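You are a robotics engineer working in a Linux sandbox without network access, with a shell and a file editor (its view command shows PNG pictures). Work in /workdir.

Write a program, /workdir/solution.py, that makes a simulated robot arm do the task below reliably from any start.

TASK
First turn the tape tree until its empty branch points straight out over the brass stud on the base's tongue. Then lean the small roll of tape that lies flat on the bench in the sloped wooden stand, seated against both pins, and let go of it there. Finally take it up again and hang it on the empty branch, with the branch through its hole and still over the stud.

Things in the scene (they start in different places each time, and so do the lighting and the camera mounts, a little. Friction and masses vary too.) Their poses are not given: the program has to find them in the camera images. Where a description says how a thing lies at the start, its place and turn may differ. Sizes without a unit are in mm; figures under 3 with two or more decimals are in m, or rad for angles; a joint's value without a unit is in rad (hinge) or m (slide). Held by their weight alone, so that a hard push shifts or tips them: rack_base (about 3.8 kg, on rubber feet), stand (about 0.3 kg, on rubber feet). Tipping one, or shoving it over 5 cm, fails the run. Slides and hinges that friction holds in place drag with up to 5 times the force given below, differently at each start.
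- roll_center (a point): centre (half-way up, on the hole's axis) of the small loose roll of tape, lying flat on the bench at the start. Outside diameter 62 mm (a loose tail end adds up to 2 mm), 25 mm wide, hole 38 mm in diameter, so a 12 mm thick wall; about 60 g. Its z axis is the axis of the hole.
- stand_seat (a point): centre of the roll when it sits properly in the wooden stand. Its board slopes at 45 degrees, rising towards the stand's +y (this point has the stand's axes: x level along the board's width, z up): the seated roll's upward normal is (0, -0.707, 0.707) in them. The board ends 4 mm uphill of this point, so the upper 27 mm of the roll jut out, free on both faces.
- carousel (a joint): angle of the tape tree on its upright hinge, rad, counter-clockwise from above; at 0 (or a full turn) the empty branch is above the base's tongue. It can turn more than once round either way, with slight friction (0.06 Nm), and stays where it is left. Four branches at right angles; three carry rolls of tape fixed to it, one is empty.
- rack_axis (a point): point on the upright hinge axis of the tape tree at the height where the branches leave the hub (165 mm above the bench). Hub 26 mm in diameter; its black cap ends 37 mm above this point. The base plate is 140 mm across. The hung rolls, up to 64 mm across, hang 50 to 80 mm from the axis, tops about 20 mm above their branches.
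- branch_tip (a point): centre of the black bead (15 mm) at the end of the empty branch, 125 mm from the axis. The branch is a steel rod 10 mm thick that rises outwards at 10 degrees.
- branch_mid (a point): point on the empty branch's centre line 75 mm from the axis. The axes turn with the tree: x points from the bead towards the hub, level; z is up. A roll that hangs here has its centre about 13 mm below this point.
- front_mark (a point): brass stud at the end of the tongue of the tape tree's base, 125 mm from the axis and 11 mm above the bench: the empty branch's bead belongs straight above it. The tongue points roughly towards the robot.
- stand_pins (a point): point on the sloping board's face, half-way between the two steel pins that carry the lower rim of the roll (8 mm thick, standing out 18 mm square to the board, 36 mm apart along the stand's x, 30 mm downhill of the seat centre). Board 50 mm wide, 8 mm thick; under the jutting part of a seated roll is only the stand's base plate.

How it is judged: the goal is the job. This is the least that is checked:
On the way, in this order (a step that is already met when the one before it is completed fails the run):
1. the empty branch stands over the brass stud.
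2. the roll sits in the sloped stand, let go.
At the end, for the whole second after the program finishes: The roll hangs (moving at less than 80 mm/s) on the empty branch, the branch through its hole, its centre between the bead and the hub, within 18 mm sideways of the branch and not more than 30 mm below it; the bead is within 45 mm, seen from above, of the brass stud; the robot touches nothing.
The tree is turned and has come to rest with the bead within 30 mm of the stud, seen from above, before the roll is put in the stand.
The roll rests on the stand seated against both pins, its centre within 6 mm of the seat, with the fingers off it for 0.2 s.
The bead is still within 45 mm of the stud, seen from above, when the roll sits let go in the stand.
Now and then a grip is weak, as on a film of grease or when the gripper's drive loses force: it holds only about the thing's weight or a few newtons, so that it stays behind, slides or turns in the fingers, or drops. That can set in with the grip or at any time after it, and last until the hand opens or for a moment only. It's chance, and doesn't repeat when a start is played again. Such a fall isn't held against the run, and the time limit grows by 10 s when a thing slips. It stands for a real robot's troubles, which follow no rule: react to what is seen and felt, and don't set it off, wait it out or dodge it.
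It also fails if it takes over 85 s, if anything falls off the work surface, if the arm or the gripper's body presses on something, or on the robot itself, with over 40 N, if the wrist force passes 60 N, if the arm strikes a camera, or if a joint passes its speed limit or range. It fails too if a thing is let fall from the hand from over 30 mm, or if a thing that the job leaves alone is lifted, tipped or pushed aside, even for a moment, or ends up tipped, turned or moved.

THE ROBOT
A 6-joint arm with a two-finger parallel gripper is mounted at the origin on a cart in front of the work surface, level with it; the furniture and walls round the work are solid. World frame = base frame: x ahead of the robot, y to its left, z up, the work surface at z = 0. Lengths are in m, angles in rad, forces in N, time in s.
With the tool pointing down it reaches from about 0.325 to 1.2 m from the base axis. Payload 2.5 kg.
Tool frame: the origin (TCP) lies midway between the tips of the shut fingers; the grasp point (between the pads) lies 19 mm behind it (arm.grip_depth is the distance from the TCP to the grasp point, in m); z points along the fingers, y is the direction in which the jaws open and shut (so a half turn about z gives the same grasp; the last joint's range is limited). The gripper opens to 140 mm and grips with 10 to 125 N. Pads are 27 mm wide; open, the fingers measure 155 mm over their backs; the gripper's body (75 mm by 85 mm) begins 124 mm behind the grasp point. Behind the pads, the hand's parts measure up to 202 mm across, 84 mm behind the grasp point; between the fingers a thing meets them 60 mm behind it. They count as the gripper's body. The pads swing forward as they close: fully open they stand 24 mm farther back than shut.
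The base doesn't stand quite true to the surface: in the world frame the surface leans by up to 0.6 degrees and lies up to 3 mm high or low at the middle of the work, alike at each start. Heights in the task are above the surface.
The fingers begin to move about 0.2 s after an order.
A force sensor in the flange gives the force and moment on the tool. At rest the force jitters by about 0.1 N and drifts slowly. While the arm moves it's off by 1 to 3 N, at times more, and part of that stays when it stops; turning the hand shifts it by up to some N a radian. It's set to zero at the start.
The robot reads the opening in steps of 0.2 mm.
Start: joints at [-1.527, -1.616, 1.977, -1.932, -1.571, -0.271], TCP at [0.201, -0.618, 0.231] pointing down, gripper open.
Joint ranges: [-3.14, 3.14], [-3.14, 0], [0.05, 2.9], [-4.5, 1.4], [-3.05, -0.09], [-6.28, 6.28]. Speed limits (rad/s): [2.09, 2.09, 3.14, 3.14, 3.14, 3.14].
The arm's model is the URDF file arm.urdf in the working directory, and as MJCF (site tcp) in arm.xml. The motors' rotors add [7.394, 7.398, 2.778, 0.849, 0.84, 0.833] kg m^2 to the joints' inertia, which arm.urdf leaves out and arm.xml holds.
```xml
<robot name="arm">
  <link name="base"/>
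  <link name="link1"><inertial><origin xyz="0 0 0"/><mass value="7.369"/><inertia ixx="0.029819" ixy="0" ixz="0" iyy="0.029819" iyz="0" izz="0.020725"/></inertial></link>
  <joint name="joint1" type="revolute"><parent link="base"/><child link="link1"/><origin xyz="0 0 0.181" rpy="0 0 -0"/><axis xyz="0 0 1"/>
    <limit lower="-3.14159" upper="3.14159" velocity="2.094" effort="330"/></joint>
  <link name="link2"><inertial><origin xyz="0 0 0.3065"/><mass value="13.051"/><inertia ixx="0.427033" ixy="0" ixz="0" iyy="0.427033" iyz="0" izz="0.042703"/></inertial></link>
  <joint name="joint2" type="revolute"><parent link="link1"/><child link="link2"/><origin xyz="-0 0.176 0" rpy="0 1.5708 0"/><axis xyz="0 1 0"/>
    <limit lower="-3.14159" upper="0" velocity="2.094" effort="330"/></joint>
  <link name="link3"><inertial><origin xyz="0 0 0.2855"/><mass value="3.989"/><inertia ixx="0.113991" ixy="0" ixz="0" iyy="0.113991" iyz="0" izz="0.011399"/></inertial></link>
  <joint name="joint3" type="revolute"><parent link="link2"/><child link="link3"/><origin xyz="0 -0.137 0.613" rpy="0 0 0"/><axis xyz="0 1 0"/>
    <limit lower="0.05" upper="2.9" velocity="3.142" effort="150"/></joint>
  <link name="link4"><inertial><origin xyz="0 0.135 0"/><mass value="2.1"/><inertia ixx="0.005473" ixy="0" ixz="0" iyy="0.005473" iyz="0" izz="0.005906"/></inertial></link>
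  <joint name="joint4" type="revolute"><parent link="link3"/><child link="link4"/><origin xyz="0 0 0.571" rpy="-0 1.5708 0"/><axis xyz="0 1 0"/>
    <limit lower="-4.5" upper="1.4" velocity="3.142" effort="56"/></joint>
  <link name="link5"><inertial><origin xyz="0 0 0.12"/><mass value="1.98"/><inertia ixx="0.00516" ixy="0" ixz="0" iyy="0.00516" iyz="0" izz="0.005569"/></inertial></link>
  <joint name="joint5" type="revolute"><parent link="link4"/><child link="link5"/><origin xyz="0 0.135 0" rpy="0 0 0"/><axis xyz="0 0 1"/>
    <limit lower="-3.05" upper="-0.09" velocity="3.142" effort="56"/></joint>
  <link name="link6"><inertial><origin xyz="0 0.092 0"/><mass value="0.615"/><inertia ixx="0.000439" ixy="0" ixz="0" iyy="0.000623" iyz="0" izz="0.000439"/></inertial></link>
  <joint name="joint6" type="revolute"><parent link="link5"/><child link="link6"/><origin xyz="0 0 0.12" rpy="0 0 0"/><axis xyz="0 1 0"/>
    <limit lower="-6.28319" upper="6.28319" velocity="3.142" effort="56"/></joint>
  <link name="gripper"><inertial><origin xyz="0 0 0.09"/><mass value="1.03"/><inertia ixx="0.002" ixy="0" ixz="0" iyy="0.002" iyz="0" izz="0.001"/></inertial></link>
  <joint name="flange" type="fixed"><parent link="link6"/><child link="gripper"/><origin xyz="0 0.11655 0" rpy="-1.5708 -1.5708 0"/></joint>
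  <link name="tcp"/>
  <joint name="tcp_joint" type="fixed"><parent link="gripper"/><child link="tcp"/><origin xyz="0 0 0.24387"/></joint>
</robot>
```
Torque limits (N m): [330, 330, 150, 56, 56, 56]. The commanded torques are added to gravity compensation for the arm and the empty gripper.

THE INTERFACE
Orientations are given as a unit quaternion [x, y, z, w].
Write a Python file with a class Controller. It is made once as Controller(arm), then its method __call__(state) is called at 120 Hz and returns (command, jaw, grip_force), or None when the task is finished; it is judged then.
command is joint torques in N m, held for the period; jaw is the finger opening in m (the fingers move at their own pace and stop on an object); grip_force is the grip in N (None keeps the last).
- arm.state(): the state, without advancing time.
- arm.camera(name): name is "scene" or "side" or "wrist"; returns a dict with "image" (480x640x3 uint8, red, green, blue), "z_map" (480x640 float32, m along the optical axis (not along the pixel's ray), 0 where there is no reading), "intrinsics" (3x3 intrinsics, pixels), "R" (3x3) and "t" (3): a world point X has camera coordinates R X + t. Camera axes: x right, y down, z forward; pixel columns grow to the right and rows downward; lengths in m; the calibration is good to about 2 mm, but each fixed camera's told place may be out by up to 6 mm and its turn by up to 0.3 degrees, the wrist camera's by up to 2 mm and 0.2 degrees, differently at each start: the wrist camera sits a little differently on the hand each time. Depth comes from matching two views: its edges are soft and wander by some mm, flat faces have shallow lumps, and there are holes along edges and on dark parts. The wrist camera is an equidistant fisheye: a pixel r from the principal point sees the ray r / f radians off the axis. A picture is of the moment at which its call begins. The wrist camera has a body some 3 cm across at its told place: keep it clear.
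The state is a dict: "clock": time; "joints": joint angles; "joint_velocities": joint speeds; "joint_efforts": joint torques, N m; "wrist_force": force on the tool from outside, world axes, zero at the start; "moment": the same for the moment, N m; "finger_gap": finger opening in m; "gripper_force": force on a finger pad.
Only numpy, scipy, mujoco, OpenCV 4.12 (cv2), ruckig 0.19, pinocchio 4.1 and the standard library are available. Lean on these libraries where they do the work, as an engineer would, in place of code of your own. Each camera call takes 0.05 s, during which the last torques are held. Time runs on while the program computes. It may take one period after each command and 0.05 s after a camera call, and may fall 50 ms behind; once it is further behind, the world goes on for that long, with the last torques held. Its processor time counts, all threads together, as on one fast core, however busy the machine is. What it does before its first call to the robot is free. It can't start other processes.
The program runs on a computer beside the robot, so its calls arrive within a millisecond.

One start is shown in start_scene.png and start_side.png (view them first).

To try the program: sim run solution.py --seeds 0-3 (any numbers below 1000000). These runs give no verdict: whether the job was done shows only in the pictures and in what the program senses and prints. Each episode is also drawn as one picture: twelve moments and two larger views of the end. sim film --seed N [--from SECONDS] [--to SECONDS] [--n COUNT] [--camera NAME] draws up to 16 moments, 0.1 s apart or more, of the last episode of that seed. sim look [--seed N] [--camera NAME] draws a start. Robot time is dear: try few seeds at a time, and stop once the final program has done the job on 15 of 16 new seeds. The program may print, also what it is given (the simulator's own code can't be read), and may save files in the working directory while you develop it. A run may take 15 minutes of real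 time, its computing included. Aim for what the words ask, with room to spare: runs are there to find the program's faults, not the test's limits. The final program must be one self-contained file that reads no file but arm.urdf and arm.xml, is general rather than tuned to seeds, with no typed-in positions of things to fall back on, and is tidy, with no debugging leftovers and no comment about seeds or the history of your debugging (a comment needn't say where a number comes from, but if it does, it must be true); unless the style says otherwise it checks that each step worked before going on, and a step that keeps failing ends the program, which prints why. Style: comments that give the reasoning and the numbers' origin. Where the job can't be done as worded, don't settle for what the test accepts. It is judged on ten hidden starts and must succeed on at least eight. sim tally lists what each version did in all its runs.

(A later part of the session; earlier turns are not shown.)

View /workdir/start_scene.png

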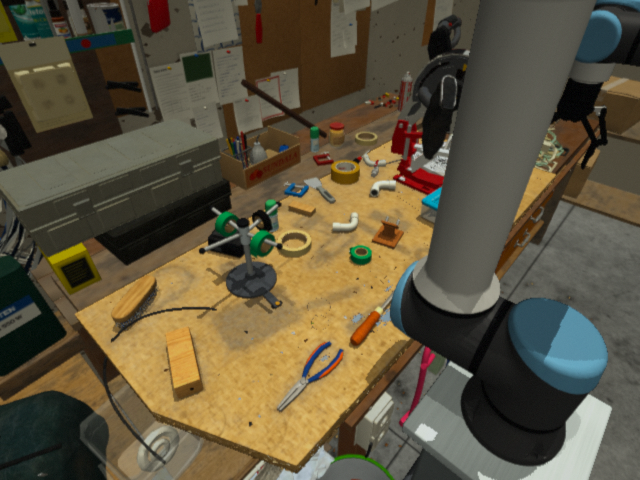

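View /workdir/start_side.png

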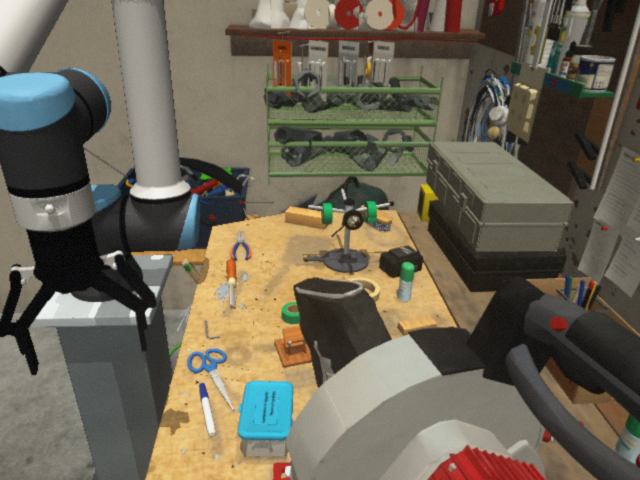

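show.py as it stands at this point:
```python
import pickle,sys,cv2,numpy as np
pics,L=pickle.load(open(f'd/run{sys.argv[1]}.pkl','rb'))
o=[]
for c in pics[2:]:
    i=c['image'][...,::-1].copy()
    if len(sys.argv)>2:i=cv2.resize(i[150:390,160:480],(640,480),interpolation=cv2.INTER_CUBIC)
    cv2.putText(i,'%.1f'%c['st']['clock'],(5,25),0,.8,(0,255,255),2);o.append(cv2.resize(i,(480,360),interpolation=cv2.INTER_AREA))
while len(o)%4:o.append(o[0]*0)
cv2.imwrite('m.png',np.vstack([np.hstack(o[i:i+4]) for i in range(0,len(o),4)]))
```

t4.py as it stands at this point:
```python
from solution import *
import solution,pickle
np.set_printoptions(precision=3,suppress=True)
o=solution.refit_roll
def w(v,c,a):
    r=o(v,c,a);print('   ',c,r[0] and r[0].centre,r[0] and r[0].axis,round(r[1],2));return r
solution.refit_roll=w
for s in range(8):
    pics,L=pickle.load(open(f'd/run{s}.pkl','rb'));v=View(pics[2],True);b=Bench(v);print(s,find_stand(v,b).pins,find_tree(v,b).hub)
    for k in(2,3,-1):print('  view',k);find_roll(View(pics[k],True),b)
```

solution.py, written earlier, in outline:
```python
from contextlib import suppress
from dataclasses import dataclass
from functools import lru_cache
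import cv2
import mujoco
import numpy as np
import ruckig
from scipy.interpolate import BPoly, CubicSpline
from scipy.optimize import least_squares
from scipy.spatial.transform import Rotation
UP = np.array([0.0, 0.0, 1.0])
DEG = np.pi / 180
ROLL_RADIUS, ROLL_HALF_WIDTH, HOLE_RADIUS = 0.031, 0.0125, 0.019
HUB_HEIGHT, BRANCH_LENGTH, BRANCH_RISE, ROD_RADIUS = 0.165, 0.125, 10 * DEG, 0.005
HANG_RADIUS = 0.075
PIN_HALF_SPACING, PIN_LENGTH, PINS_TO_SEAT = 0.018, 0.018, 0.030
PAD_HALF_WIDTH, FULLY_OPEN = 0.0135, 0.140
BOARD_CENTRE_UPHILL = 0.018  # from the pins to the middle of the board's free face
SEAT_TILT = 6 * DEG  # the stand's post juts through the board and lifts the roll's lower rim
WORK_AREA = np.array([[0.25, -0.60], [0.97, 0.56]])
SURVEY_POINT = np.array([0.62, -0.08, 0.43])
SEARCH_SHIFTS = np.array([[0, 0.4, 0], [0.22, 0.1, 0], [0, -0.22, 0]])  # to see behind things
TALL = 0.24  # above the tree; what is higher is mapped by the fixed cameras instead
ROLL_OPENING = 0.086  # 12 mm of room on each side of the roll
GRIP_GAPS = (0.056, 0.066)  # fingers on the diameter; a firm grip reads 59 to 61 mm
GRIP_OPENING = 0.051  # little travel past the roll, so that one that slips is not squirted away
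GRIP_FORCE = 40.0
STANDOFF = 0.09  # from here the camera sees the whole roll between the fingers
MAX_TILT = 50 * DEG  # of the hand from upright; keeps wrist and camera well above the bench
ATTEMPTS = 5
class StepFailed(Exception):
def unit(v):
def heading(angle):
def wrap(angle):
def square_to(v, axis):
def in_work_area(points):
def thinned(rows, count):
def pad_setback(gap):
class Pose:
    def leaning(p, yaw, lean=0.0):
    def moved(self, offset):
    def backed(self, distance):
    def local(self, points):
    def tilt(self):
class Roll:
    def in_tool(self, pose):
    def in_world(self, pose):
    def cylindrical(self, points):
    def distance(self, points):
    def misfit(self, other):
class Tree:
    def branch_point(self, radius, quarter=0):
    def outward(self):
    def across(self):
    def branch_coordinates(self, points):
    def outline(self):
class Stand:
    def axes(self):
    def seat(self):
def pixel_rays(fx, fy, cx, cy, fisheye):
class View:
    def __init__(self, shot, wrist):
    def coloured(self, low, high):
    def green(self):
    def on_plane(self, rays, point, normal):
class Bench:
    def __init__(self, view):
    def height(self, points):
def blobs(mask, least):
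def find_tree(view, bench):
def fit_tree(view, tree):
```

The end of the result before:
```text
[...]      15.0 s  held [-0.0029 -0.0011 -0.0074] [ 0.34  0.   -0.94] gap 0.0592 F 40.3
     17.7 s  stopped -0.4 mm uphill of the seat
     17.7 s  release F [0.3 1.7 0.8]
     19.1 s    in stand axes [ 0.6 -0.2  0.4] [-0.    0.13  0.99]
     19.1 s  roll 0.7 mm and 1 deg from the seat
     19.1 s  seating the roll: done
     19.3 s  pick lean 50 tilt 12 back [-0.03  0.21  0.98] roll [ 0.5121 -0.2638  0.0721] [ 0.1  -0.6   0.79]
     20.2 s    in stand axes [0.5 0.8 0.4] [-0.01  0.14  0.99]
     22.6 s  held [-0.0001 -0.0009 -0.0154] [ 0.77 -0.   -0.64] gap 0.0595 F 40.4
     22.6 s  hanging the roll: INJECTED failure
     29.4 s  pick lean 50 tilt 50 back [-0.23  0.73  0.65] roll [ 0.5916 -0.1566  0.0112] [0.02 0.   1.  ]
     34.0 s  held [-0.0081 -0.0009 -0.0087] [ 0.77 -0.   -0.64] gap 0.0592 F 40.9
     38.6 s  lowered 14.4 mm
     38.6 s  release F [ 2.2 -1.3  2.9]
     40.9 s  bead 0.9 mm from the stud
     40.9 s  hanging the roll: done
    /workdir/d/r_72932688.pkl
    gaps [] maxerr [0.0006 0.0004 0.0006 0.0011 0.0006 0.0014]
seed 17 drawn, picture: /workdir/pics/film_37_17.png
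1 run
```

```bash
cd /workdir; wc -l solution.py; python3 show.py 14; sim film --seed 16 --from 25.8 --to 66 --n 16 --camera scene
```

View /workdir/m.png

View /workdir/pics/film_36_16.png

```text
1204 solution.py
picture: /workdir/pics/part_1_16.png
```

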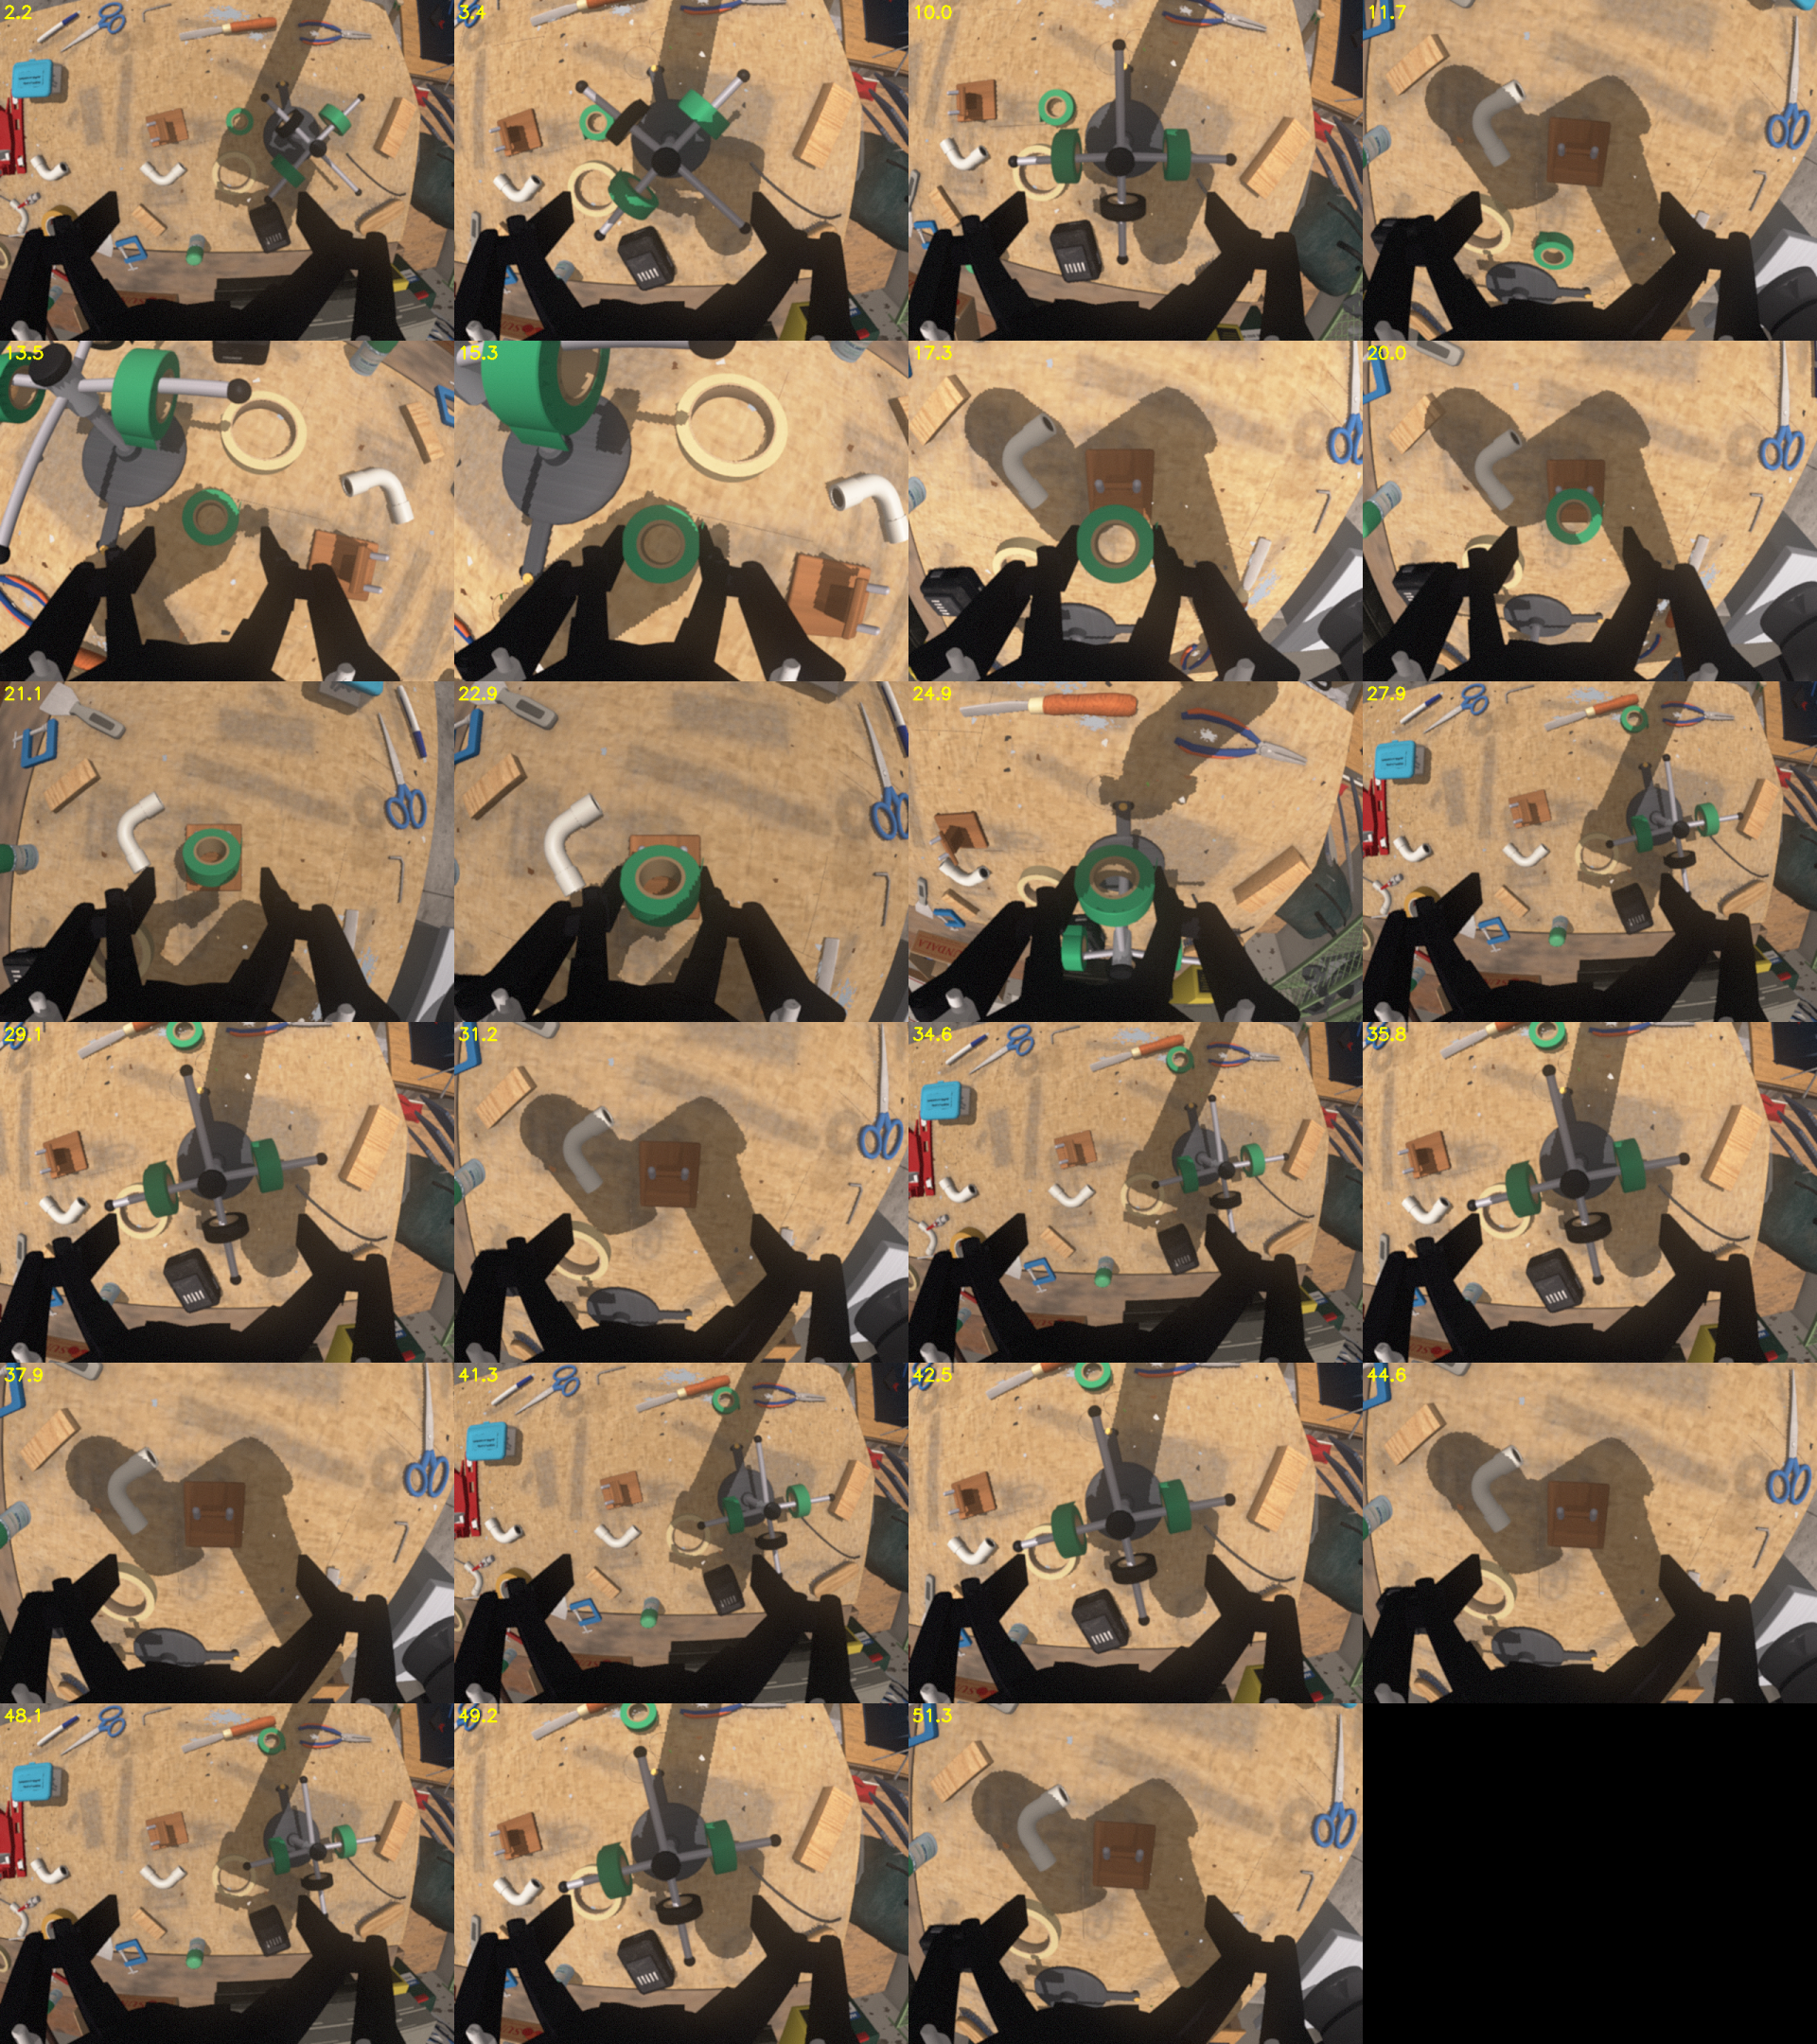

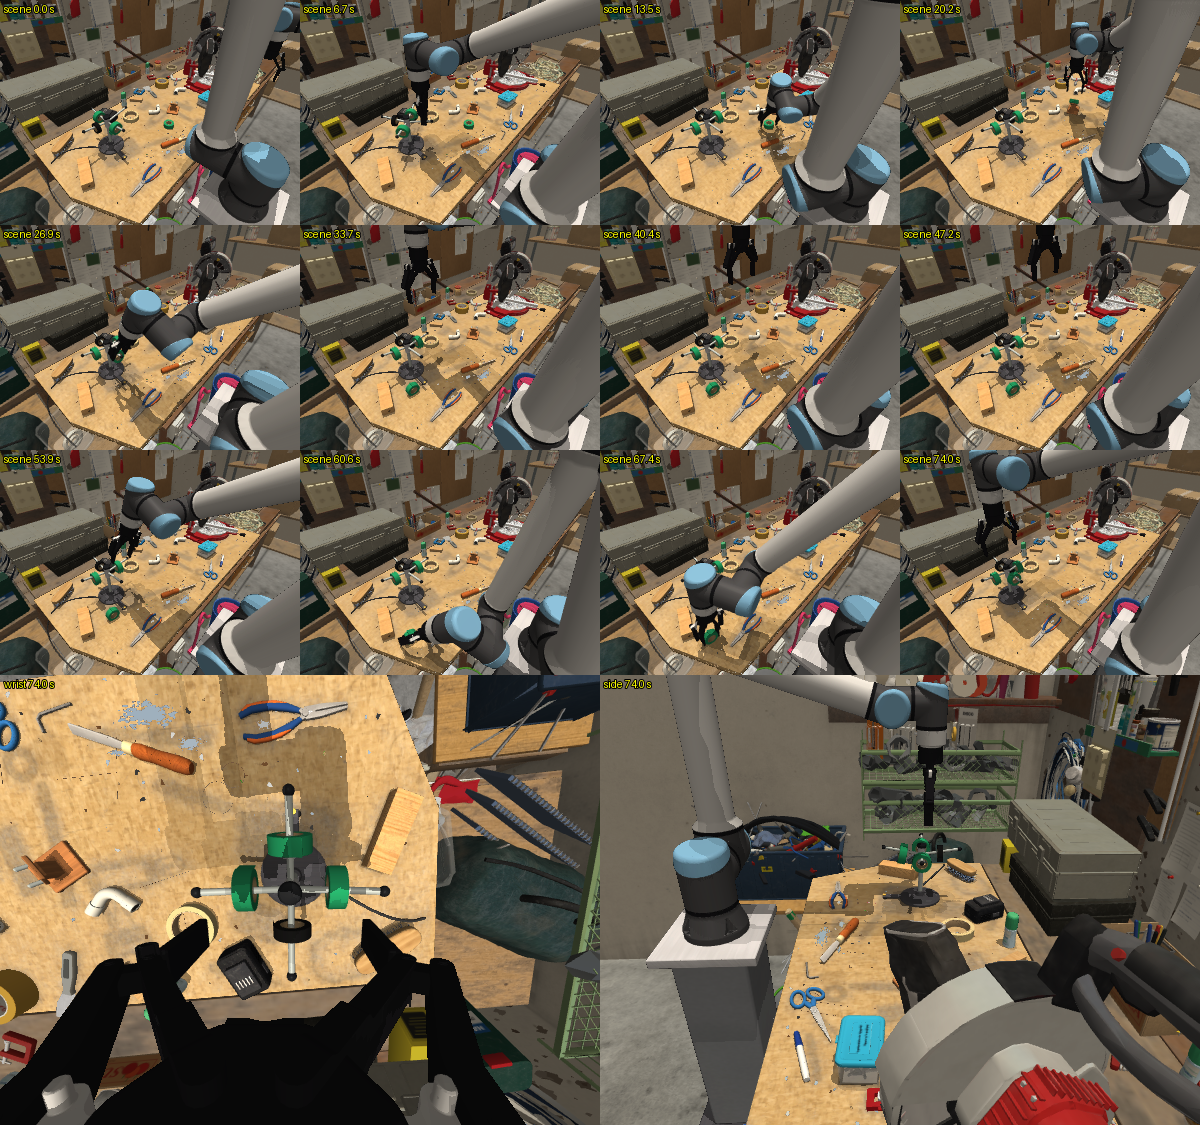

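```bash
cd /workdir; sim film --seed 16 --from 53 --to 65 --n 16 --camera scene; ls -la d/run16.pkl d/r_*; grep -n "def \|^class " solution.py | awk '{print $3}' | sort | uniq -d
```

View /workdir/pics/part_2_16.png

```text
picture: /workdir/pics/part_2_16.png
-rw-r--r-- 1 agent agent 67108864 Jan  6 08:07 d/run16.pkl

__init__(self,
bench):
bench,
tree):
ls: cannot access 'd/r_*': No such file or directory
```

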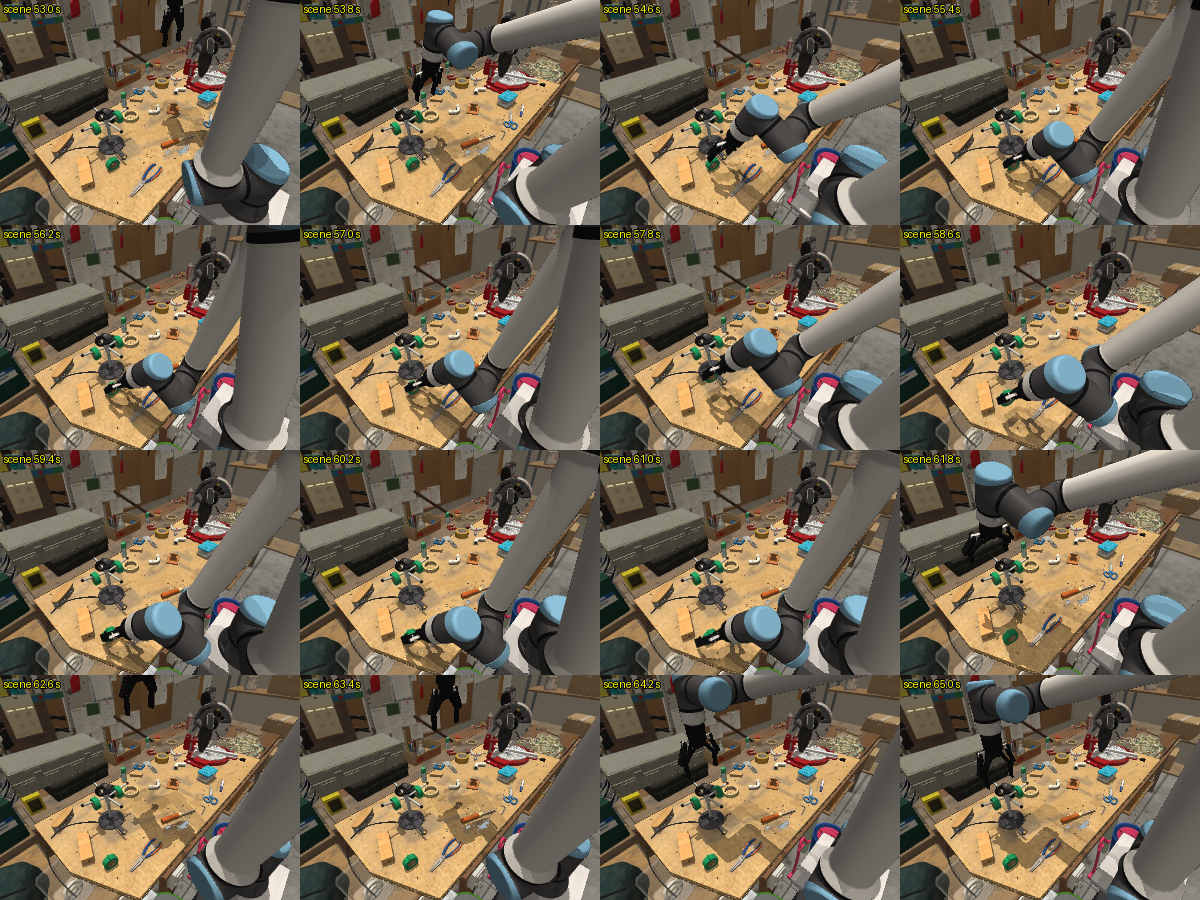

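```bash
cd /workdir; python3 - <<'E'
import pickle,numpy as np
u=pickle._Unpickler(open('d/run16.pkl','rb'))
try:u.load()
except Exception as e:print(e)
pics=[v for v in u.memo.values() if isinstance(v,dict) and 'image' in v and 'st' in v];print(len(pics))
pickle.dump((pics,None),open('d/run16b.pkl','wb'))
E
cat > t4.py <<'E'
from solution import *
import solution,pickle
np.set_printoptions(precision=3,suppress=True)
o=solution.fit_roll
def w(v,g,*a):
    r=o(v,g,*a);print('   ',g.centre,g.axis,'->',r[0].centre,r[0].axis,round(r[1],2));return r
solution.fit_roll=w
pics,L=pickle.load(open(f'd/run16b.pkl','rb'));v=View(pics[2],True);b=Bench(v);st=find_stand(v,b);I=[]
for c in pics[13:20]:
    print(c['st']['clock']);find_roll(View(c,True),b,st);I.append(c['image'][...,::-1])
cv2.imwrite('m.png',np.vstack([np.hstack(I[:3]),np.hstack(I[3:6])]))
E
python3 t4.py
cat > t7.py <<'E'
from solution import *
import solution,pickle,sys
np.set_printoptions(precision=3,suppress=True,linewidth=200)
def run(g):
    try:
        while 1:next(g)
    except StopIteration as e:return e.value
pics,L=pickle.load(open(f'd/run14.pkl','rb'));seq=pics[:4]+pics[13:15]
class A:
    i=0
    def state(s):return pics[1]['st']
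    def camera(s,n):s.i+=1;return seq[s.i-1]
c=Controller(A());c.wait=lambda d:iter(());tr=c.travel;c.travel=c.set_jaw=c.line=lambda *a,**k:iter(())
run(c.note_tall_things());run(c.find_things());c.tree=Tree(c.tree.hub,c.stud);run(c.recover());print(c.roll)
print(run(c.plan_grasp(c.branch_route)),run(c.plan_grasp(c.stand_route)))
r=Roll(c.roll.centre,c.roll.axis*np.sign(c.roll.axis[2]))
for lean in(0,20,40):
  for a in range(0,360,30):
    p=grasp_pose(r,heading(a*DEG),lean*DEG,c.bench);q=c.model.reach(p,c.q)
    print(lean,a,(-p.R[:,2]),q if q is None else (q[2].round(2),round(c.model.self_clearance(q),3),crowding(c.model,q,.086,c.obstacles),crowding(c.model,q,.072,c.obstacles)))
E
python3 t7.py
```

View /workdir/m.png

```text

31
33.0667
34.3583
    [0.519 0.262 0.045] [-0.024 -0.152  0.988] -> [0.525 0.266 0.045] [-0.995  0.085  0.051] 0.72
    [0.519 0.262 0.045] [-0.988  0.156  0.   ] -> [0.518 0.267 0.045] [-0.979  0.181  0.097] 0.72
    [0.519 0.262 0.045] [-0.715  0.003  0.699] -> [0.518 0.267 0.045] [-0.979  0.179  0.099] 0.71
    [0.519 0.262 0.045] [ 0.682 -0.218  0.699] -> [0.526 0.266 0.045] [ 0.992 -0.125  0.025] 0.74
35.5
    [0.521 0.266 0.046] [0.016 0.097 0.995] -> [0.516 0.261 0.043] [-0.839  0.446  0.312] 0.66
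    [0.521 0.266 0.046] [-0.987  0.161  0.   ] -> [0.514 0.264 0.045] [-0.98   0.159  0.118] 0.71
    [0.521 0.266 0.046] [-0.687  0.183  0.704] -> [0.526 0.261 0.045] [-0.981  0.182 -0.061] 0.71
    [0.521 0.266 0.046] [ 0.709 -0.045  0.704] -> [0.521 0.262 0.044] [0.986 0.11  0.122] 0.7
36.9
    [0.521 0.264 0.047] [-0.023 -0.172  0.985] -> [0.525 0.266 0.044] [-0.974 -0.13   0.185] 0.69
    [0.521 0.264 0.047] [ 0.991 -0.135  0.   ] -> [0.518 0.268 0.045] [ 0.97  -0.18  -0.163] 0.74
    [0.521 0.264 0.047] [ 0.684 -0.217  0.696] -> [0.518 0.268 0.045] [ 0.97  -0.181 -0.161] 0.74
    [0.521 0.264 0.047] [-0.717 -0.026  0.696] -> [0.518 0.268 0.045] [-0.97   0.179  0.163] 0.74
38.35
    [0.519 0.256 0.045] [-0.104 -0.61   0.785] -> [0.5   0.258 0.043] [-0.217 -0.427  0.878] 0.69
    [0.519 0.256 0.045] [-0.986  0.167  0.   ] -> [0.516 0.256 0.04 ] [-0.997  0.046 -0.066] 0.8
    [0.519 0.256 0.045] [-0.77  -0.313  0.555] -> [0.518 0.255 0.04 ] [-0.992  0.022 -0.128] 0.8
    [0.519 0.256 0.045] [ 0.624 -0.55   0.555] -> [0.52  0.256 0.04 ] [0.981 0.02  0.192] 0.81
40.05
41.3417
    [0.519 0.262 0.045] [-0.027 -0.161  0.987] -> [0.515 0.271 0.041] [-0.86  -0.175  0.48 ] 0.62
    [0.519 0.262 0.045] [-0.986  0.166  0.   ] -> [0.517 0.267 0.045] [-0.978  0.172  0.114] 0.73
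    [0.519 0.262 0.045] [-0.716  0.004  0.698] -> [0.517 0.267 0.045] [-0.978  0.172  0.114] 0.73
    [0.519 0.262 0.045] [ 0.678 -0.231  0.698] -> [0.526 0.265 0.045] [ 0.991 -0.13   0.035] 0.72
Roll(centre=array([0.387, 0.042, 0.012]), axis=array([ 0.002, -0.008,  1.   ]))
None None
0 0 [ 0.002 -0.008  1.   ] (np.float64(2.65), np.float64(0.105), inf, inf)
0 30 [ 0.002 -0.008  1.   ] (np.float64(2.65), np.float64(0.105), inf, inf)
0 60 [ 0.002 -0.008  1.   ] (np.float64(2.65), np.float64(0.105), inf, inf)
0 90 [ 0.002 -0.008  1.   ] (np.float64(2.65), np.float64(0.105), np.float64(0.18771014521489288), np.float64(0.1875281901716688))
0 120 [ 0.002 -0.008  1.   ] (np.float64(2.65), np.float64(0.105), 0.0, 0.0)
0 150 [ 0.002 -0.008  1.   ] (np.float64(2.65), np.float64(0.105), np.float64(0.5746396317515303), np.float64(0.5746396317515303))
0 180 [ 0.002 -0.008  1.   ] (np.float64(2.65), np.float64(0.105), inf, inf)
0 210 [ 0.002 -0.008  1.   ] (np.float64(2.65), np.float64(0.105), inf, inf)
0 240 [ 0.002 -0.008  1.   ] (np.float64(2.65), np.float64(0.105), inf, inf)
0 270 [ 0.002 -0.008  1.   ] (np.float64(2.65), np.float64(0.105), np.float64(0.42113723398501957), np.float64(0.4209552789417964))
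0 300 [ 0.002 -0.008  1.   ] (np.float64(2.65), np.float64(0.105), inf, inf)
0 330 [ 0.002 -0.008  1.   ] (np.float64(2.65), np.float64(0.105), np.float64(0.57463963175197), np.float64(0.57463963175197))
20 0 [ 0.002 -0.35   0.937] (np.float64(2.63), np.float64(0.108), inf, inf)
20 30 [ 0.173 -0.304  0.937] (np.float64(2.53), np.float64(0.16), inf, inf)
20 60 [ 0.298 -0.179  0.938] (np.float64(2.45), np.float64(0.197), inf, inf)
20 90 [ 0.344 -0.008  0.939] (np.float64(2.43), np.float64(0.209), inf, inf)
20 120 [0.298 0.163 0.941] (np.float64(2.45), np.float64(0.199), inf, inf)
20 150 [0.173 0.288 0.942] (np.float64(2.52), np.float64(0.168), np.float64(1.054766872464207), np.float64(1.0479300995014036))
20 180 [0.002 0.334 0.942] (np.float64(2.62), np.float64(0.118), inf, inf)
20 210 [-0.169  0.288  0.942] (np.float64(2.74), np.float64(0.058), inf, inf)
20 240 [-0.295  0.163  0.942] None
20 270 [-0.341 -0.008  0.94 ] None
20 300 [-0.295 -0.179  0.939] None
20 330 [-0.169 -0.304  0.937] (np.float64(2.74), np.float64(0.057), np.float64(0.7414135923420978), np.float64(0.7229503541199953))
40 0 [ 0.001 -0.649  0.761] (np.float64(2.57), np.float64(0.098), inf, inf)
40 30 [ 0.323 -0.563  0.761] (np.float64(2.39), np.float64(0.151), inf, inf)
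40 60 [ 0.558 -0.328  0.762] (np.float64(2.27), np.float64(0.209), inf, inf)
40 90 [ 0.644 -0.006  0.765] (np.float64(2.23), np.float64(0.232), inf, inf)
40 120 [0.558 0.315 0.768] (np.float64(2.26), np.float64(0.222), inf, inf)
40 150 [0.323 0.55  0.77 ] (np.float64(2.38), np.float64(0.195), inf, inf)
40 180 [0.001 0.636 0.771] (np.float64(2.56), np.float64(0.147), inf, inf)
40 210 [-0.32   0.55   0.771] None
40 240 [-0.555  0.315  0.77 ] None
40 270 [-0.642 -0.006  0.767] None
40 300 [-0.555 -0.328  0.764] None
40 330 [-0.32  -0.563  0.762] None
```

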